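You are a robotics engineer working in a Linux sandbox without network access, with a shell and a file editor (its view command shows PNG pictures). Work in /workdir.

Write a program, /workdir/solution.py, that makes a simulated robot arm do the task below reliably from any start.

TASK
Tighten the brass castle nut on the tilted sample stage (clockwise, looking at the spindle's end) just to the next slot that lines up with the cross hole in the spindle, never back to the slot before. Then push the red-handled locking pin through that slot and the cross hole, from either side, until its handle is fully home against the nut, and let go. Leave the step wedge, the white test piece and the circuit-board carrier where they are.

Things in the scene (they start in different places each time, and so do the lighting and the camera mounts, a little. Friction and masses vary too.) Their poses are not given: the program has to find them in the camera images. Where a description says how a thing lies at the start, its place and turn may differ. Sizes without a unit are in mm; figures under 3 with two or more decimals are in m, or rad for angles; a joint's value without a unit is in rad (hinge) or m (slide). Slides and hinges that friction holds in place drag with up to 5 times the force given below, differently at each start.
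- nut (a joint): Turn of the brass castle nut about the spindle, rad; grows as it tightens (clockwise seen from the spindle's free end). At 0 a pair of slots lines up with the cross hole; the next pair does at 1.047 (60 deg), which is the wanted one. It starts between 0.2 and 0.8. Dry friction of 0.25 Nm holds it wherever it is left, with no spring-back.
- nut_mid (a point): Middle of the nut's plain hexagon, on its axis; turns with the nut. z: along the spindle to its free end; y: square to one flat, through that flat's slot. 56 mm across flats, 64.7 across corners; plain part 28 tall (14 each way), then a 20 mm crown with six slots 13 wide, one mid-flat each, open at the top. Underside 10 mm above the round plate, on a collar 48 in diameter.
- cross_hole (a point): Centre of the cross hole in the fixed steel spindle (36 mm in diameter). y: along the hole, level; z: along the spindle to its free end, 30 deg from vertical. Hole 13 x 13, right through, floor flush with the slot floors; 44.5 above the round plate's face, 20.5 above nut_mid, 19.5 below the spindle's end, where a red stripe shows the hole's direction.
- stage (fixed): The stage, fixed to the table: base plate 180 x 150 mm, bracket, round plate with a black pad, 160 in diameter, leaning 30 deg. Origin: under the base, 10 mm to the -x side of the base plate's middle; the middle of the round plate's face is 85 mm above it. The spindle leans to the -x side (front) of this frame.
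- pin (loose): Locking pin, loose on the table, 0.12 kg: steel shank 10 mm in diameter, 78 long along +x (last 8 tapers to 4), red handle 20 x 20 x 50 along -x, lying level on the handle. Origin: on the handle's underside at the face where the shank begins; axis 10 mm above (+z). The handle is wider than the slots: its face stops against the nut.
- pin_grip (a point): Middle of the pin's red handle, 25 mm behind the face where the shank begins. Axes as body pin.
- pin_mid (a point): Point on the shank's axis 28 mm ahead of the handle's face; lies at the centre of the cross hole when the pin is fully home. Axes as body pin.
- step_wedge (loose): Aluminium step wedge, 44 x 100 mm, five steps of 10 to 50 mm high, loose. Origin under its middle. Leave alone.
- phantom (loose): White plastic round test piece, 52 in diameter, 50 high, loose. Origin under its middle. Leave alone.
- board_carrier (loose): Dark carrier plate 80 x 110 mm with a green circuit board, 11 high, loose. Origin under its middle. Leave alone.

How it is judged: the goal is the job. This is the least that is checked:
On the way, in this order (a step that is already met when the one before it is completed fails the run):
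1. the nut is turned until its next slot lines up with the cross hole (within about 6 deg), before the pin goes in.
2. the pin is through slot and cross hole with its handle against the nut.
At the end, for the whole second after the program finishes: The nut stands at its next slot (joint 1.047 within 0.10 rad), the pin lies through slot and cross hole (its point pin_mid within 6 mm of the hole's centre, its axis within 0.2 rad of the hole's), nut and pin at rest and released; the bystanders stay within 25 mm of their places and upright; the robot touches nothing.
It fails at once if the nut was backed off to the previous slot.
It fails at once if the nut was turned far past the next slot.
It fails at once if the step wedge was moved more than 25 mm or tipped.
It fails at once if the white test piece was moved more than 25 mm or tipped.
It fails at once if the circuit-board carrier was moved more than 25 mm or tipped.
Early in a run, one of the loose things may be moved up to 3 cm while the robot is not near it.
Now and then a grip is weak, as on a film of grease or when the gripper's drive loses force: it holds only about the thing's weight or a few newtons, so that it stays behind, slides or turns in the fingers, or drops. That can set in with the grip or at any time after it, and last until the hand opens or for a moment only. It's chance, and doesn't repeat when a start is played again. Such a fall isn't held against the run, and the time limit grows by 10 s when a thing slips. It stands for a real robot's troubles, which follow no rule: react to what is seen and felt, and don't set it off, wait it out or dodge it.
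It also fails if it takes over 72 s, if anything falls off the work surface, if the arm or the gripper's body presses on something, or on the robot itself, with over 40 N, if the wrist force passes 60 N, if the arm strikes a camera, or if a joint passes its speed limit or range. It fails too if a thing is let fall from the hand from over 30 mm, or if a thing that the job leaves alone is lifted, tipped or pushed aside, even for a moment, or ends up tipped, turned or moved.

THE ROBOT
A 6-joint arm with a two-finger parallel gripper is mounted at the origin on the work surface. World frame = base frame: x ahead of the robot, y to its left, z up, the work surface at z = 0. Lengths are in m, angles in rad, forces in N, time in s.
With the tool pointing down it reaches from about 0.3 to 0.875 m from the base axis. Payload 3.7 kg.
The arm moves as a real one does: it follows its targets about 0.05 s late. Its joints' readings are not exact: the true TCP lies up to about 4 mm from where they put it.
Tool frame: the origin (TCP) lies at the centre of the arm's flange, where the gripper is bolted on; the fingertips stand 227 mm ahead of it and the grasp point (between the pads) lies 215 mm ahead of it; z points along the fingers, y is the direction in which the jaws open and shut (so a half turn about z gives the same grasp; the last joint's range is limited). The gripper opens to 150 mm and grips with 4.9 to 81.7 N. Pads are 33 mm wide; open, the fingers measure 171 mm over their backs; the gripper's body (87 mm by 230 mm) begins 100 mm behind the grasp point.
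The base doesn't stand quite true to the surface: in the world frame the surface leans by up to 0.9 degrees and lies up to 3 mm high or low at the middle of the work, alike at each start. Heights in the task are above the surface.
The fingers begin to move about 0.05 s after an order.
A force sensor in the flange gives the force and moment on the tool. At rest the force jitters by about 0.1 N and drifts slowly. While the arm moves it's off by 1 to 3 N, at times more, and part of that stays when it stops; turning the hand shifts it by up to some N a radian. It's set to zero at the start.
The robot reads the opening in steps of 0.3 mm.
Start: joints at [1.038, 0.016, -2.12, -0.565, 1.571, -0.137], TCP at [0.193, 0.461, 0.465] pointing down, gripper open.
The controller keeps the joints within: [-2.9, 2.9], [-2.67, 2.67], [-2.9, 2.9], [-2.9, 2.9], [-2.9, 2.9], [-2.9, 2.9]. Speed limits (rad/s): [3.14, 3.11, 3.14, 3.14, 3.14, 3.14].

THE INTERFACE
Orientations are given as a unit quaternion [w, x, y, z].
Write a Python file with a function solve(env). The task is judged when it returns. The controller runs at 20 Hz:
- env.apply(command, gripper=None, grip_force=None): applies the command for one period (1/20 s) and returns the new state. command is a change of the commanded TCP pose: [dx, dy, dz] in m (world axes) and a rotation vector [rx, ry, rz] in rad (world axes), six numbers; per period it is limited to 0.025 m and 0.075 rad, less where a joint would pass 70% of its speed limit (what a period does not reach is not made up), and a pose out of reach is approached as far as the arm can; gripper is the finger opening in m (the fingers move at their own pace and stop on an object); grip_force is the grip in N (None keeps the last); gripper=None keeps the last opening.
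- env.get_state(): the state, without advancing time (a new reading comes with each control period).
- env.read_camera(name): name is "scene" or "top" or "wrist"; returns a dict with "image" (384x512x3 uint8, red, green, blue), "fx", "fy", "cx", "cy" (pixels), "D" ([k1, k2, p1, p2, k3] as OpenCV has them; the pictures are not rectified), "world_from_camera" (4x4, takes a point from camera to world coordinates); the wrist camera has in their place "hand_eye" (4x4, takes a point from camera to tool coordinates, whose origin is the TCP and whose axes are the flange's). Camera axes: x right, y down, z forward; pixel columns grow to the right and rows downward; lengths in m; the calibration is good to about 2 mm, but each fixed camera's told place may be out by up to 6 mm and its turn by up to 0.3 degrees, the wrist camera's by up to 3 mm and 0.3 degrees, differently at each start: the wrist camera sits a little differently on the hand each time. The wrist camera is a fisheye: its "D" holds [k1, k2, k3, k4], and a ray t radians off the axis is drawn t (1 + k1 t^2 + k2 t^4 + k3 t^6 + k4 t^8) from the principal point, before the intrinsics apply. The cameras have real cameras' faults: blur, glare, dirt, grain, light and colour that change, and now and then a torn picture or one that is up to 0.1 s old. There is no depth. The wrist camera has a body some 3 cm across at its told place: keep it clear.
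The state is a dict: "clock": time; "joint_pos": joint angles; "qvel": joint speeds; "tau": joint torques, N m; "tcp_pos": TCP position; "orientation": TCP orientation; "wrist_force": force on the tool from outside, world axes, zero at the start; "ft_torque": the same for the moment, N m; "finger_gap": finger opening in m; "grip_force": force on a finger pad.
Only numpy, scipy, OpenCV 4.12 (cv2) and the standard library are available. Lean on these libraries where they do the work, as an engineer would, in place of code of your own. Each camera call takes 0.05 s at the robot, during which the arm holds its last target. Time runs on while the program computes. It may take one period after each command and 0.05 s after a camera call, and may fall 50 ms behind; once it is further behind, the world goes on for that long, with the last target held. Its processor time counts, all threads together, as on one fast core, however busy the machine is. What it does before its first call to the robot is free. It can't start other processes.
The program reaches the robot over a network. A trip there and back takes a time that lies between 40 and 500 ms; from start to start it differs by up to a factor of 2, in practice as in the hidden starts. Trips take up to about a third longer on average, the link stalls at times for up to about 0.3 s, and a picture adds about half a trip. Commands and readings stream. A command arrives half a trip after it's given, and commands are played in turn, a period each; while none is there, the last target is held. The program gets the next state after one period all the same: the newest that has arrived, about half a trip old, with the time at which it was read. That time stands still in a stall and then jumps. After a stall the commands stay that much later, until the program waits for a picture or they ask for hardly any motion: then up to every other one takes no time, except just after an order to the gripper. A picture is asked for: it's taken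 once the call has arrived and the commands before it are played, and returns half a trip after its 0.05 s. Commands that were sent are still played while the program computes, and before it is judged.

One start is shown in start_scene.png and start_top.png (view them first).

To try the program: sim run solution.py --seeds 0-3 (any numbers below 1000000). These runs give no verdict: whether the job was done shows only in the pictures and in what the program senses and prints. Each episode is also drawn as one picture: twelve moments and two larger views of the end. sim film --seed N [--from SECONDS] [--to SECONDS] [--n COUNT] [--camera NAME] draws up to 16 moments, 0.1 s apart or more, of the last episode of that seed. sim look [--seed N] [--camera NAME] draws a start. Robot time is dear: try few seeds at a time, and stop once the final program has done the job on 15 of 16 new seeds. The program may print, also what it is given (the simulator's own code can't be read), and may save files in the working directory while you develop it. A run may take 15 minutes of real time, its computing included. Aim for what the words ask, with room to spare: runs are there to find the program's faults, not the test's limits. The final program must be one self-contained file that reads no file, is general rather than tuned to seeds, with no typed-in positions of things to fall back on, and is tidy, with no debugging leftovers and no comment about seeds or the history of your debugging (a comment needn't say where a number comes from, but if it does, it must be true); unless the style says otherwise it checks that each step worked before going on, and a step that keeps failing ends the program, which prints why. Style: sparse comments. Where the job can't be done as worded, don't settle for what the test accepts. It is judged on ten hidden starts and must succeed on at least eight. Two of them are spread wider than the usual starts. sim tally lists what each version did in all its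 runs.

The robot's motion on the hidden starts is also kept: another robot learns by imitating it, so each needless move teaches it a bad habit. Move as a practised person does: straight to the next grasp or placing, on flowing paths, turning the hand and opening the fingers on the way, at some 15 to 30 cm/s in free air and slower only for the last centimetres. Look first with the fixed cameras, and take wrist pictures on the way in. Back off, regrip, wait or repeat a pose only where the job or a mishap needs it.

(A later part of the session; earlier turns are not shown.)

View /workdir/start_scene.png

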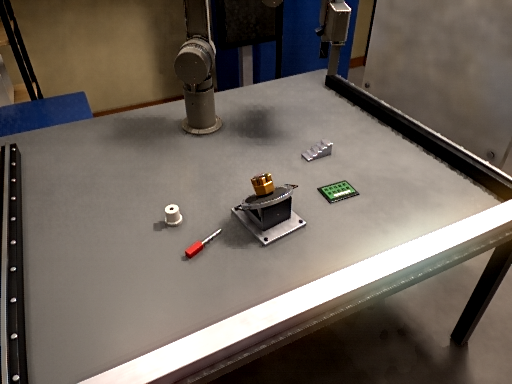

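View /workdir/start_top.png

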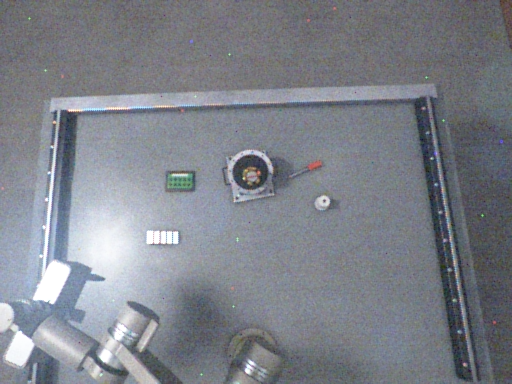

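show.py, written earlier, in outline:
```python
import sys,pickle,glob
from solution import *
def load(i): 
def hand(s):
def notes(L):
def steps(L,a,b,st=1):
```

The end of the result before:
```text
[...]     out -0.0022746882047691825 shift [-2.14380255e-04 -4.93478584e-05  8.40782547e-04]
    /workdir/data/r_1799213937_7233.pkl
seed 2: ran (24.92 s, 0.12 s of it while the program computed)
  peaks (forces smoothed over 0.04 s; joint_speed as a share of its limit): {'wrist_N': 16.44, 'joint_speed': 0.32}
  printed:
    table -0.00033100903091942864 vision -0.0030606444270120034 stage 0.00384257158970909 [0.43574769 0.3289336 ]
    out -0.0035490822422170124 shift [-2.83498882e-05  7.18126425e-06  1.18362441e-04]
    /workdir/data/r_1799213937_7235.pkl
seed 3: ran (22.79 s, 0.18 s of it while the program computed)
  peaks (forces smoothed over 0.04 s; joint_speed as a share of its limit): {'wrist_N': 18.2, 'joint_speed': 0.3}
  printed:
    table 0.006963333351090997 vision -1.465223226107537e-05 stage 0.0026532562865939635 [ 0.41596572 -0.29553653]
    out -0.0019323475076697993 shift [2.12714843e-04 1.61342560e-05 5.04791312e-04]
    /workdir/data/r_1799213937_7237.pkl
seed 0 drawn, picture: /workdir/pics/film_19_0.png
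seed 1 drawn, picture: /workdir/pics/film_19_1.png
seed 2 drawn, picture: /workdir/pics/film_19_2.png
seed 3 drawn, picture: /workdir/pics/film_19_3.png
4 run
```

```bash
cd /workdir; cat > t5.py <<'E'
from show import *
rows=[]
for i in range(-4,0):
    L=load(i);notes(L);print()
    rows.append(np.hstack([cv2.resize(c['image'][90:270,190:340],None,fx=2.15,fy=2.15,interpolation=cv2.INTER_CUBIC) for n,c,s in np.array(L['pics'],object)[[-8,-7,-4,-3,-2,-1]]]))
cv2.imwrite('pics/a.png',np.vstack(rows)[...,::-1])
E
python3 t5.py
```

View /workdir/pics/a.png

```text
0.00 locate_nut 1 0 [ 0.53 -0.02  0.11]
0.00 calibrate_wrist 2 0 (array([ 72.79, -18.34,  19.99]), array([-9.96, -9.96, 89.64]))
0.00 nut_pitch 2 0 0.08726646259971647
3.21 fit_stage 3 55 (array([536.69, -32.01,  86.69]), array([ -0.24,  -0.11, -16.49]))
3.21 nut_angle 3 55 0.2936457200521941
3.21 nut_pitch 3 55 0.08726646259971647
4.88 close 3 92 None
4.88 turn_nut 3 127 1.0471975511965976
7.03 open 3 131 None
8.53 fit_stage 4 157 (array([536.54, -31.32,  86.26]), array([ -0.33,  -0.19, -16.49]))
8.53 nut_angle 4 157 -0.010163434175796593
8.53 pin_grasp 4 157 (array([ 0.09,  0.03, -2.81]), np.float64(0.038))
11.44 fit_handle 5 211 (array([ 542.39, -244.87,   16.35]), array([  -0.00,    0.00, -159.73]))
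11.44 pin_grasp 5 211 (array([ 0.00,  0.00, -2.79]), np.float64(0.038))
14.78 close 7 280 None
19.88 fit_stage 9 368 (array([537.00, -31.85,  86.18]), array([ -0.66,  -0.16, -16.62]))
24.84 open 10 468 None

0.00 locate_nut 1 0 [0.57 0.06 0.11]
0.00 calibrate_wrist 2 0 (array([ 72.22, -15.69,  19.98]), array([-9.96, -9.96, 89.64]))
0.00 nut_pitch 2 0 0.0
3.00 fit_stage 3 52 (array([580.03,  50.61,  86.51]), array([-0.28,  0.26, 15.57]))
3.00 nut_angle 3 52 0.4947031047350424
3.00 nut_pitch 3 52 0.0
4.76 close 3 90 None
4.76 turn_nut 3 119 1.0471975511965976
6.60 open 3 124 None
8.15 fit_stage 4 150 (array([579.92,  50.70,  85.53]), array([-0.41,  0.22, 15.54]))
8.15 nut_angle 4 150 0.009409617772503277
8.15 pin_grasp 4 150 (array([0.00, 0.00, 0.45]), np.float64(0.038))
10.15 fit_handle 5 186 (array([ 478.10, -192.96,   15.64]), array([-0.02, -0.00, 21.83]))
10.15 pin_grasp 5 186 (array([0.00, 0.00, 0.38]), np.float64(0.038))
13.07 close 7 245 None
16.06 fit_stage 9 292 (array([580.23,  50.84,  85.07]), array([-0.65,  0.10, 15.37]))
20.67 open 10 385 None

0.00 locate_nut 1 0 [ 0.45 -0.09  0.11]
0.00 calibrate_wrist 2 0 (array([ 73.48, -18.33,  19.31]), array([-9.96, -9.96, 89.64]))
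0.00 nut_pitch 2 0 0.2617993877991494
3.17 fit_stage 3 57 (array([461.04, -97.25,  88.82]), array([ -0.23,  -0.08, -14.20]))
3.17 nut_angle 3 57 0.5116416913882602
3.17 nut_pitch 3 57 0.2617993877991494
4.81 close 3 93 None
4.81 turn_nut 3 122 1.0471975511965976
6.62 open 3 126 None
8.12 fit_stage 4 152 (array([460.78, -96.95,  88.84]), array([ -0.27,   0.03, -14.18]))
8.12 nut_angle 4 152 -0.005107742892433501
8.12 pin_grasp 4 152 (array([0.00, 0.00, 0.32]), np.float64(0.038))
10.43 fit_handle 5 195 (array([435.75, 328.93,   9.67]), array([-0.00, -0.00, 23.68]))
10.43 pin_grasp 5 195 (array([0.00, 0.00, 0.41]), np.float64(0.038))
13.71 close 7 262 None
17.23 fit_stage 9 321 (array([460.08, -96.12,  89.78]), array([ -0.03,  -0.04, -14.10]))
21.99 open 10 416 None

0.00 locate_nut 1 0 [ 0.59 -0.08  0.11]
0.00 calibrate_wrist 2 0 (array([ 71.07, -17.64,  20.66]), array([-9.96, -9.96, 89.64]))
0.00 nut_pitch 2 0 0.0
3.38 fit_stage 3 60 (array([591.23, -82.95,  87.52]), array([-0.18,  0.13,  2.90]))
3.38 nut_angle 3 60 0.8096552716236175
3.38 nut_pitch 3 60 0.0
5.03 close 3 96 None
5.03 turn_nut 3 116 1.0471975511965976
6.38 open 3 120 None
7.87 fit_stage 4 146 (array([591.07, -82.55,  87.65]), array([-0.21,  0.15,  2.91]))
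7.87 nut_angle 4 146 -0.01727314190023335
7.87 pin_grasp 4 146 (array([0.00, 0.00, 0.48]), np.float64(0.038))
9.96 fit_handle 5 184 (array([ 415.97, -295.54,   16.96]), array([-0.02, -0.00, 36.42]))
9.96 pin_grasp 5 184 (array([0.00, 0.00, 0.64]), np.float64(0.038))
12.57 close 7 239 None
15.23 fit_stage 9 279 (array([591.62, -82.20,  87.42]), array([-0.58,  0.20,  2.97]))
19.94 open 10 375 None
```

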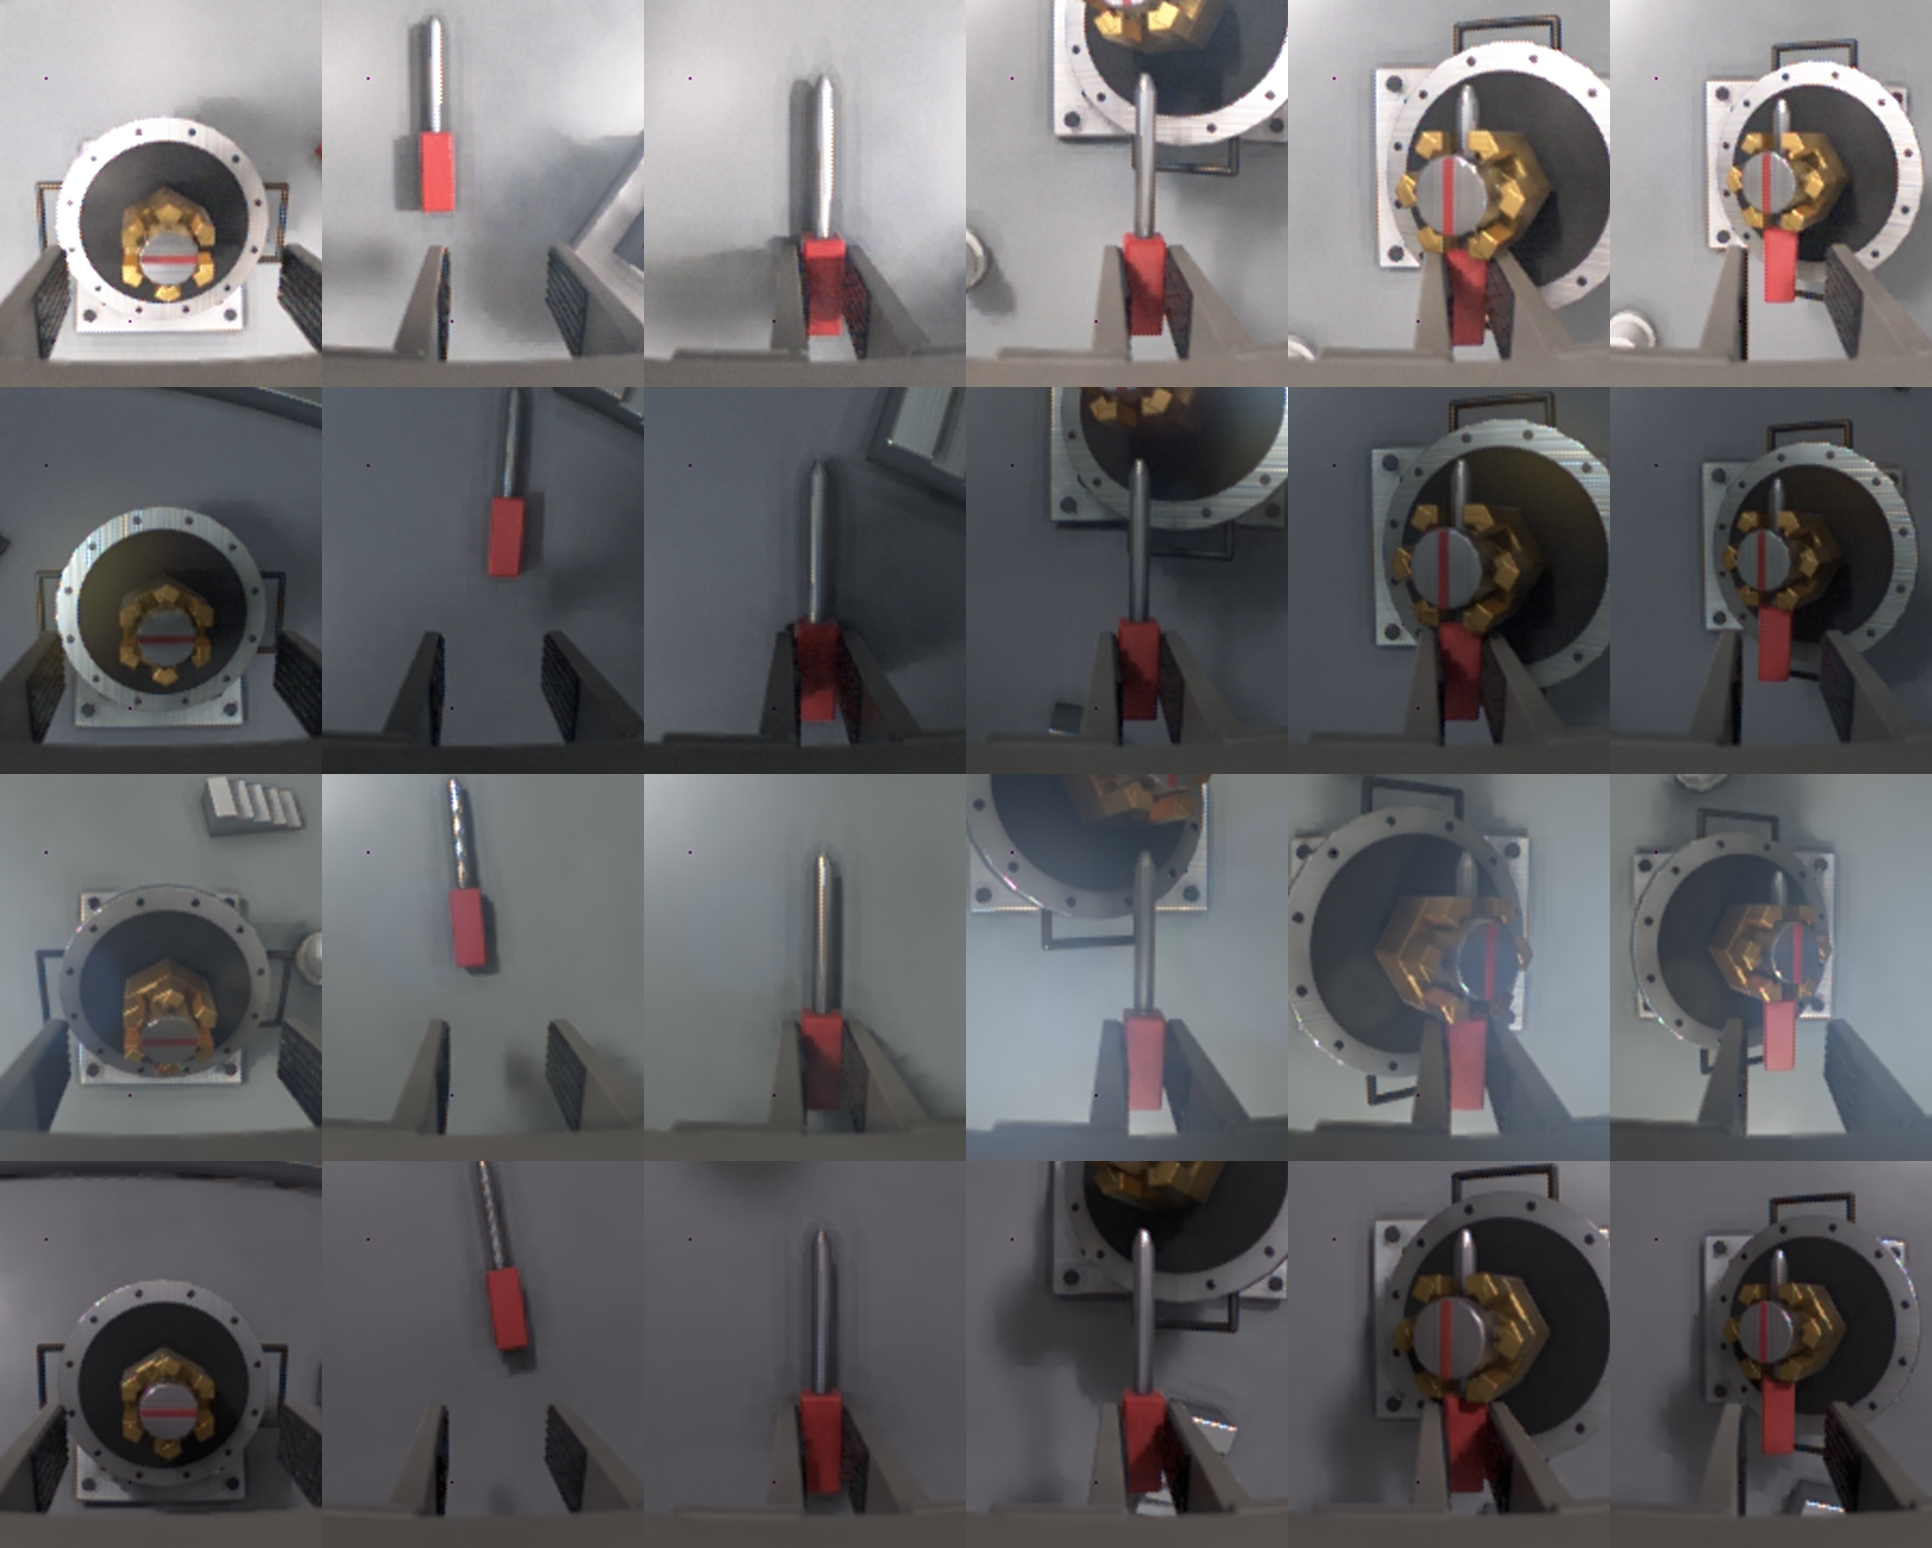

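```bash
cd /workdir; cat > t6.py <<'E'
from show import *
for i in map(int,sys.argv[1:]):
    L=load(i); n=[n for n in L['notes'] if n[0]=='fit_stage' and n[4] is not None][-1]; S=n[4]; e=[m for m in L['notes'] if m[0]=='open'][-1]
    st=L['steps'][n[3]:e[3]]; f0=st[8][0]['wrist_force']; R=hand(st[0][0])[:3,:3]; h=carry(S,HOLE*Z)
    print(i)
    for k,(s,T,o) in enumerate(st):
        if k%4==0 or k>len(st)-16: print('%.2f'%s['clock'],(hand(s)[:3,3]-h)@R*1000,(T[:3,3]-h)@R*1000,(s['wrist_force']-f0)@R,'%.1f %.0f'%(s['finger_gap']*1e3,s['grip_force']))
E
python3 t6.py -4 -3 -1;  python3 show.py -4 13.4 15.2
```

```text
-4
20.10 [-145.69   -0.29   -7.39] [-145.51   -0.50   -6.65] [-0.04  0.02 -0.63] 19.8 40
20.29 [-143.63   -0.33   -7.35] [-138.23   -0.34   -7.01] [-0.67 -0.03 -0.41] 19.8 40
20.49 [-134.25   -0.19   -7.36] [-132.83   -0.23   -7.28] [0.00 0.00 0.00] 19.8 40
20.70 [-131.65   -0.19   -7.37] [-129.04   -0.22   -7.26] [-0.34  0.33 -0.05] 19.8 40
20.89 [-126.95   -0.13   -7.39] [-124.04   -0.21   -7.23] [-0.87 -0.26 -0.23] 19.8 40
21.09 [-121.84   -0.11   -7.42] [-119.04   -0.20   -7.20] [-0.56  0.31 -0.47] 19.8 40
21.30 [-116.64   -0.14   -7.45] [-114.04   -0.19   -7.16] [ 0.24 -1.00 -0.79] 19.8 40
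21.50 [-111.63   -0.24   -7.45] [-109.04   -0.18   -7.13] [-0.06  0.52 -0.39] 19.8 40
21.69 [-106.82   -0.34   -7.48] [-104.04   -0.18   -7.10] [-0.37  0.20 -0.69] 19.8 40
21.89 [-101.80   -0.29   -7.59] [-99.04  -0.17  -7.07] [-0.88  0.34 -0.63] 19.8 40
22.10 [-96.60  -0.18  -7.39] [-94.04  -0.16  -7.04] [-0.81 -0.26 -1.47] 19.8 40
22.30 [-91.61  -0.15  -7.30] [-89.04  -0.15  -7.00] [-0.10 -0.17 -1.16] 19.8 40
22.50 [-86.59  -0.15  -7.21] [-84.04  -0.14  -6.97] [-0.42 -0.31 -1.27] 19.8 40
22.69 [-81.79  -0.15  -7.17] [-79.05  -0.13  -6.94] [-0.83 -0.48 -1.05] 19.8 40
22.90 [-76.57  -0.15  -7.13] [-74.05  -0.12  -6.91] [ 0.13 -0.74 -1.64] 19.8 40
23.10 [-71.58  -0.13  -7.11] [-69.05  -0.12  -6.89] [-0.94 -0.77 -1.81] 19.8 40
23.29 [-66.78  -0.10  -7.11] [-64.05  -0.14  -6.87] [-0.14 -1.17 -1.61] 19.8 40
23.49 [-61.79  -0.11  -7.11] [-59.05  -0.14  -6.85] [ 0.14 -1.09 -2.07] 19.8 40
23.70 [-56.58  -0.11  -7.08] [-54.70  -0.15  -6.83] [-1.34 -1.72 -2.59] 19.8 40
23.89 [-53.45  -0.15  -7.10] [-52.29  -0.19  -6.85] [-0.75 -0.95 -1.54] 19.8 40
24.06 [-51.93  -0.16  -7.10] [-49.89  -0.19  -6.84] [-0.91 -1.03 -1.11] 19.8 40
24.06 [-51.93  -0.16  -7.10] [-47.50  -0.18  -6.82] [-0.91 -1.03 -1.11] 19.8 40
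24.35 [-50.49  -0.14  -7.11] [-46.90  -0.18  -6.82] [-2.59 -1.01 -2.73] 19.8 40
24.40 [-50.45  -0.15  -7.11] [-46.32  -0.20  -6.85] [-4.48 -1.43 -3.00] 19.8 40
24.45 [-50.20  -0.16  -7.10] [-45.89  -0.23  -6.89] [-5.29 -1.72 -2.95] 19.8 40
24.50 [-49.63  -0.16  -7.08] [-45.53  -0.28  -6.94] [-4.96 -2.26 -2.81] 19.8 40
24.55 [-48.98  -0.15  -7.06] [-45.13  -0.33  -6.98] [-4.20 -2.10 -3.00] 19.8 40
24.60 [-48.31  -0.16  -7.05] [-44.68  -0.37  -7.02] [-4.09 -2.14 -3.42] 19.8 40
24.65 [-47.64  -0.16  -7.03] [-44.22  -0.42  -7.07] [-4.52 -2.61 -3.47] 19.8 40
24.69 [-47.07  -0.16  -7.03] [-43.80  -0.48  -7.13] [-4.46 -2.68 -3.18] 19.8 40
24.74 [-46.44  -0.16  -7.06] [-43.37  -0.54  -7.18] [-5.28 -2.65 -2.89] 19.8 40
24.80 [-45.88  -0.19  -7.10] [-43.37  -0.54  -7.18] [-4.38 -2.17 -2.86] 19.8 40
24.84 [-45.50  -0.20  -7.13] [-43.37  -0.54  -7.18] [-4.76 -1.13 -2.71] 19.8 40
25.21 [-44.38  -0.26  -7.25] [-43.37  -0.54  -7.18] [-9.86 -0.53 -2.79] 19.8 44
25.26 [-44.38  -0.26  -7.26] [-43.37  -0.54  -7.18] [-9.93 -0.56 -2.50] 19.8 44
25.31 [-44.36  -0.04  -7.42] [-43.37  -0.54  -7.18] [-8.58  7.30 -0.29] 21.7 4
25.36 [-44.31   0.56  -7.85] [-43.37  -0.54  -7.18] [-7.65  7.39 -0.48] 28.1 4
-3
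16.26 [-146.25   -0.53   -7.97] [-145.91   -0.15   -7.58] [-0.41 -0.16 -0.22] 19.8 40
16.47 [-143.88   -0.19   -7.35] [-138.61   -0.22   -7.63] [-0.80  0.36  0.62] 19.8 40
16.67 [-134.05   -0.48   -6.98] [-132.86   -0.27   -7.66] [0.00 0.00 0.00] 19.8 40
16.87 [-131.68   -0.16   -7.81] [-129.04   -0.27   -7.64] [-0.75  0.85  0.53] 19.8 40
17.07 [-126.66   -0.33   -7.75] [-124.04   -0.25   -7.61] [-0.36  0.42  0.40] 19.8 40
17.26 [-121.86   -0.22   -7.88] [-119.04   -0.24   -7.59] [-1.24 -0.37 -0.68] 19.8 40
17.46 [-117.32   -0.15   -8.29] [-114.11   -0.28   -7.65] [-1.59 -1.62 -4.79] 19.8 40
17.66 [-112.12   -0.26   -8.30] [-109.11   -0.44   -7.97] [-1.45 -2.57 -4.18] 19.8 40
17.86 [-106.83   -0.41   -8.38] [-104.11   -0.56   -8.20] [-1.00  0.13 -4.07] 19.8 40
18.07 [-101.51   -0.47   -8.46] [-99.11  -0.56  -8.32] [-0.84  0.30 -2.39] 19.8 40
18.27 [-96.50  -0.50  -8.48] [-94.11  -0.54  -8.39] [-1.61  0.78 -1.81] 19.8 40
18.47 [-91.49  -0.50  -8.54] [-89.11  -0.52  -8.39] [-1.15  0.42 -1.42] 19.8 40
18.67 [-86.50  -0.49  -8.53] [-84.11  -0.51  -8.36] [-1.44  1.53 -0.94] 19.8 40
18.87 [-81.53  -0.49  -8.52] [-79.11  -0.49  -8.34] [-1.26  1.01 -1.20] 19.8 40
19.07 [-76.58  -0.49  -8.51] [-74.11  -0.48  -8.32] [-1.53  0.53 -0.36] 19.8 40
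19.27 [-71.61  -0.47  -8.52] [-69.11  -0.47  -8.29] [-1.23  1.17 -0.38] 19.8 40
19.47 [-66.63  -0.46  -8.50] [-64.11  -0.46  -8.27] [-1.48  0.63 -0.49] 19.8 40
19.66 [-61.85  -0.46  -8.47] [-59.11  -0.45  -8.24] [-0.46 -0.01 -0.92] 19.8 40
19.87 [-56.63  -0.46  -8.44] [-54.76  -0.44  -8.22] [-1.42  0.70  0.03] 19.8 40
20.06 [-53.48  -0.44  -8.42] [-52.36  -0.43  -8.20] [-0.58 -0.15 -0.42] 19.8 40
20.17 [-52.34  -0.44  -8.41] [-51.16  -0.43  -8.20] [-0.53  0.40 -0.39] 19.8 40
20.22 [-51.76  -0.43  -8.42] [-50.56  -0.43  -8.19] [-0.50  0.08 -0.58] 19.8 40
20.26 [-51.25  -0.44  -8.41] [-49.96  -0.43  -8.19] [-0.82  0.27 -0.10] 19.8 40
20.32 [-50.53  -0.44  -8.40] [-49.36  -0.43  -8.19] [-0.80  0.31  0.21] 19.8 40
20.37 [-50.27  -0.46  -8.48] [-48.76  -0.42  -8.18] [-2.84  1.07  0.63] 19.8 40
20.41 [-50.22  -0.49  -8.58] [-48.21  -0.41  -8.17] [-4.75  1.36  1.28] 19.8 40
20.47 [-50.16  -0.52  -8.70] [-47.80  -0.39  -8.15] [-7.94  1.70  2.05] 19.8 40
20.52 [-50.15  -0.56  -8.79] [-47.63  -0.35  -8.10] [-9.18  1.73  2.09] 19.8 40
20.57 [-50.13  -0.58  -8.83] [-47.51  -0.32  -8.04] [-10.58   2.01   2.29] 19.8 40
20.62 [-50.13  -0.57  -8.86] [-47.51  -0.32  -8.04] [-10.96   1.53   2.08] 19.8 40
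20.67 [-50.12  -0.59  -8.84] [-47.51  -0.32  -8.04] [-10.99   1.60   2.21] 19.8 40
20.86 [-50.12  -0.58  -8.86] [-47.51  -0.32  -8.04] [-11.20   1.44   2.08] 19.8 40
20.92 [-50.13  -0.59  -8.85] [-47.51  -0.32  -8.04] [-10.97   1.35   1.99] 19.8 40
20.97 [-48.75  -0.17  -8.76] [-47.51  -0.32  -8.04] [-2.09  0.78 -1.38] 22.6 0
21.02 [-47.60   0.01  -8.61] [-47.51  -0.32  -8.04] [-0.65  1.15 -1.37] 29.6 0
-1
15.40 [-146.62   -0.90   -7.43] [-146.16   -0.42   -7.02] [-0.01 -0.56  0.20] 19.8 40
15.60 [-143.47   -0.44   -6.74] [-138.89   -0.03   -7.37] [ 0.31 -0.74  0.58] 19.8 40
15.80 [-133.36    0.02   -7.00] [-132.87    0.29   -7.66] [0.00 0.00 0.00] 19.8 40
16.00 [-131.19    0.44   -7.85] [-129.03    0.29   -7.64] [-0.66 -0.14  0.46] 19.8 40
16.20 [-126.00    0.21   -7.76] [-124.03    0.28   -7.60] [ 0.04 -0.57  0.26] 19.8 40
16.39 [-121.31    0.45   -8.02] [-119.03    0.27   -7.56] [-1.47 -0.53 -1.29] 19.8 40
16.60 [-116.15    0.55   -8.25] [-114.03    0.25   -7.58] [ 0.11 -1.19 -1.45] 19.8 40
16.80 [-111.08    0.47   -8.15] [-109.03    0.21   -7.65] [-0.81 -0.73 -1.92] 19.8 40
17.00 [-106.02    0.39   -8.11] [-104.03    0.20   -7.73] [-0.38  0.09 -2.97] 19.8 40
17.20 [-100.93    0.32   -8.12] [-99.02   0.24  -7.89] [ 0.23  1.03 -2.52] 19.8 40
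17.40 [-95.87   0.29  -8.12] [-94.02   0.29  -7.97] [-0.06 -0.31 -1.90] 19.8 40
17.60 [-90.85   0.26  -8.10] [-89.02   0.28  -7.96] [-0.31  0.66 -1.60] 19.8 40
17.80 [-85.84   0.23  -8.07] [-84.02   0.30  -7.98] [-0.13  0.39 -1.68] 19.8 40
18.00 [-80.85   0.20  -8.05] [-79.02   0.29  -7.95] [-0.22  0.19 -1.01] 19.8 40
18.20 [-75.88   0.17  -8.01] [-74.02   0.29  -7.92] [-1.29  0.36 -0.92] 19.8 40
18.39 [-71.08   0.15  -7.97] [-69.02   0.28  -7.89] [-0.86 -0.51 -0.75] 19.8 40
18.60 [-65.89   0.14  -7.94] [-64.02   0.27  -7.85] [ 0.30 -0.62 -0.17] 19.8 40
18.80 [-60.90   0.21  -7.97] [-59.02   0.26  -7.82] [ 0.39 -0.40  0.33] 19.8 40
19.00 [-55.89   0.23  -7.96] [-54.67   0.25  -7.79] [-0.17 -0.86  0.64] 19.8 40
19.20 [-53.05   0.27  -7.98] [-52.27   0.24  -7.77] [-0.27 -0.47  0.74] 19.8 40
19.40 [-50.92   0.23  -8.01] [-49.87   0.24  -7.75] [-3.04 -0.32  0.48] 19.8 40
19.45 [-50.88   0.20  -8.14] [-49.34   0.24  -7.75] [-4.21 -0.43  0.69] 19.8 40
19.50 [-50.83   0.16  -8.25] [-48.89   0.24  -7.74] [-6.64 -0.22  1.45] 19.8 40
19.55 [-50.80   0.13  -8.36] [-48.62   0.24  -7.72] [-7.83  0.16  1.66] 19.8 40
19.59 [-50.78   0.11  -8.43] [-48.44   0.26  -7.69] [-8.66  0.13  1.68] 19.8 40
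19.64 [-50.77   0.11  -8.48] [-48.32   0.27  -7.66] [-9.17  0.04  1.76] 19.8 40
19.69 [-50.77   0.12  -8.49] [-48.20   0.28  -7.63] [-9.34  0.18  1.81] 19.8 40
19.74 [-50.76   0.09  -8.47] [-48.08   0.30  -7.60] [-9.41  0.12  1.68] 19.8 40
19.80 [-50.75   0.10  -8.47] [-47.96   0.31  -7.57] [-9.74 -0.19  1.78] 19.8 40
19.85 [-50.76   0.10  -8.49] [-47.84   0.32  -7.54] [-10.12  -0.09   1.63] 19.8 40
19.90 [-50.74   0.11  -8.51] [-47.84   0.32  -7.54] [-10.13  -0.27   1.33] 19.8 40
19.94 [-50.74   0.10  -8.50] [-47.84   0.32  -7.54] [-10.14  -0.12   1.35] 19.8 40
20.11 [-50.74   0.09  -8.49] [-47.84   0.32  -7.54] [-10.05  -0.35   1.38] 19.8 40
20.16 [-50.69   0.12  -8.51] [-47.84   0.32  -7.54] [-8.92 -1.21 -0.74] 20.1 8
20.21 [-48.63   0.71  -8.36] [-47.84   0.32  -7.54] [ 0.85 -1.04 -1.06] 24.7 0
20.26 [-47.86   0.72  -8.17] [-47.84   0.32  -7.54] [-0.55 -1.14 -0.56] 32.0 0
13.44 p [ 562.95 -237.45   23.43] e [ 0.14 -0.17 -0.82] [0.02 0.02 0.01] F [12.40 -7.80 -0.26] Mz 0.09 g 38.1 0 
13.49 p [ 562.94 -237.39   23.34] e [ 0.13 -0.10 -1.03] [0.01 0.03 0.01] F [12.57 -7.77 -0.32] Mz 0.10 g 38.1 0 
13.53 p [ 562.97 -237.40   23.20] e [ 0.11 -0.12 -1.19] [0.02 0.02 0.00] F [12.16 -7.64 -0.23] Mz 0.10 g 38.1 0 
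13.58 p [ 562.96 -237.38   22.89] e [ 0.10 -0.10 -1.18] [0.01 0.03 0.00] F [12.11 -8.14 -0.36] Mz 0.09 g 38.1 0 
13.64 p [ 562.91 -237.33   22.42] e [ 0.14 -0.04 -1.01] [0.00 0.03 0.00] F [12.37 -8.73  0.22] Mz 0.08 g 38.1 0 
13.69 p [ 562.87 -237.31   22.03] e [ 0.17 -0.00 -0.92] [-0.00  0.04  0.00] F [11.86 -8.24 -0.27] Mz 0.09 g 38.1 0 
13.74 p [ 562.85 -237.28   21.67] e [ 0.18  0.04 -0.86] [-0.01  0.04 -0.00] F [11.71 -8.54 -0.03] Mz 0.08 g 38.1 0 
13.79 p [ 562.83 -237.28   21.34] e [ 0.19  0.04 -0.83] [-0.01  0.05  0.00] F [11.92 -8.39 -0.05] Mz 0.09 g 38.1 0 
13.84 p [ 562.84 -237.29   21.04] e [ 0.19  0.03 -0.83] [-0.01  0.05  0.00] F [11.90 -8.35 -0.07] Mz 0.08 g 38.1 0 
13.88 p [ 562.85 -237.28   20.80] e [ 0.18  0.03 -0.89] [-0.01  0.04  0.00] F [11.75 -7.91 -0.15] Mz 0.08 g 38.1 0 
13.93 p [ 562.86 -237.30   20.52] e [ 0.18  0.01 -0.91] [-0.01  0.04  0.00] F [12.12 -7.83 -0.37] Mz 0.09 g 38.1 0 
13.99 p [ 562.86 -237.30   20.18] e [ 0.17  0.01 -0.86] [-0.01  0.04  0.00] F [12.27 -7.57 -0.73] Mz 0.08 g 38.1 0 
14.04 p [ 562.86 -237.29   19.88] e [ 0.17  0.02 -0.87] [-0.01  0.04  0.00] F [11.95 -7.39 -0.26] Mz 0.09 g 38.1 0 
14.09 p [ 562.86 -237.29   19.58] e [ 0.17  0.02 -0.86] [-0.01  0.04  0.00] F [12.21 -7.54 -0.27] Mz 0.10 g 38.1 0 
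14.13 p [ 562.85 -237.29   19.32] e [ 0.18  0.02 -0.91] [-0.01  0.04  0.00] F [11.98 -7.55 -0.14] Mz 0.08 g 38.1 0 
14.18 p [ 562.86 -237.29   19.03] e [ 0.17  0.02 -0.92] [-0.01  0.04  0.00] F [11.98 -7.74 -0.51] Mz 0.09 g 38.1 0 
14.23 p [ 562.85 -237.29   18.72] e [ 0.18  0.02 -0.91] [-0.01  0.04  0.00] F [12.32 -7.63 -0.49] Mz 0.09 g 38.1 0 
14.28 p [ 562.86 -237.29   18.44] e [ 0.17  0.02 -0.93] [-0.00  0.04 -0.00] F [12.46 -7.32 -1.47] Mz 0.10 g 38.1 1 
14.33 p [ 562.90 -237.34   18.37] e [ 0.15 -0.04 -1.16] [0.02 0.03 0.00] F [ 17.81  -0.71 -12.19] Mz 0.22 g 37.8 6 
14.38 p [ 562.90 -237.33   18.35] e [ 0.14 -0.03 -0.93] [ 0.05  0.03 -0.01] F [ 18.22  -0.78 -12.48] Mz 0.24 g 37.8 6 
14.44 p [ 562.91 -237.35   18.32] e [ 0.14 -0.05 -0.07] [ 0.07  0.02 -0.01] F [ 20.41   2.01 -17.50] Mz 0.30 g 37.8 9 
14.49 p [ 562.90 -237.36   18.32] e [ 0.15 -0.05  1.43] [ 0.08  0.02 -0.01] F [ 19.43   0.63 -16.21] Mz 0.27 g 37.8 8 
14.54 p [ 562.88 -237.32   18.40] e [ 0.16 -0.01  2.94] [ 0.07  0.03 -0.01] F [14.21 -6.00 -3.59] Mz 0.14 g 37.8 2 
14.58 p [ 562.55 -237.13   18.56] e [0.40 0.28 3.78] [ 0.01  0.08 -0.01] F [11.81 -7.95  0.96] Mz 0.10 g 37.8 0 
14.64 p [ 562.12 -236.89   19.57] e [0.72 0.65 3.10] [-0.07  0.14 -0.01] F [12.08 -8.48  1.06] Mz 0.09 g 38.1 0 
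14.68 p [ 562.12 -236.89   20.75] e [0.72 0.65 1.96] [-0.06  0.14 -0.01] F [11.85 -7.50  0.84] Mz 0.07 g 38.1 0 
14.73 p [ 562.35 -237.02   22.00] e [0.55 0.45 0.71] [-0.02  0.10 -0.01] F [12.07 -7.95  0.24] Mz 0.09 g 38.1 0 
14.78 p [ 562.61 -237.12   22.63] e [0.35 0.27 0.08] [ 0.01  0.07 -0.01] F [11.71 -7.85  0.26] Mz 0.08 g 38.1 0 
14.99 p [ 562.71 -237.09   22.69] e [0.24 0.26 0.02] [-0.01  0.06 -0.01] F [11.56 -8.07  0.56] Mz 0.08 g 38.1 0 {'gripper': 0.0, 'grip_force': 40}
15.04 p [ 562.75 -237.10   22.70] e [0.21 0.24 0.01] [-0.01  0.06 -0.01] F [11.91 -8.01  0.67] Mz 0.09 g 38.1 0 
15.08 p [ 562.77 -237.12   22.72] e [ 0.19  0.21 -0.01] [-0.01  0.06 -0.01] F [11.85 -7.85  0.47] Mz 0.08 g 36.6 0 
15.14 p [ 562.79 -237.12   22.73] e [ 0.17  0.21 -0.01] [-0.02  0.06 -0.01] F [11.93 -7.93  0.60] Mz 0.09 g 29.6 0 
15.19 p [ 562.80 -237.10   22.72] e [ 0.16  0.21 -0.01] [-0.02  0.06 -0.01] F [11.77 -7.95  0.46] Mz 0.09 g 21.7 0
```

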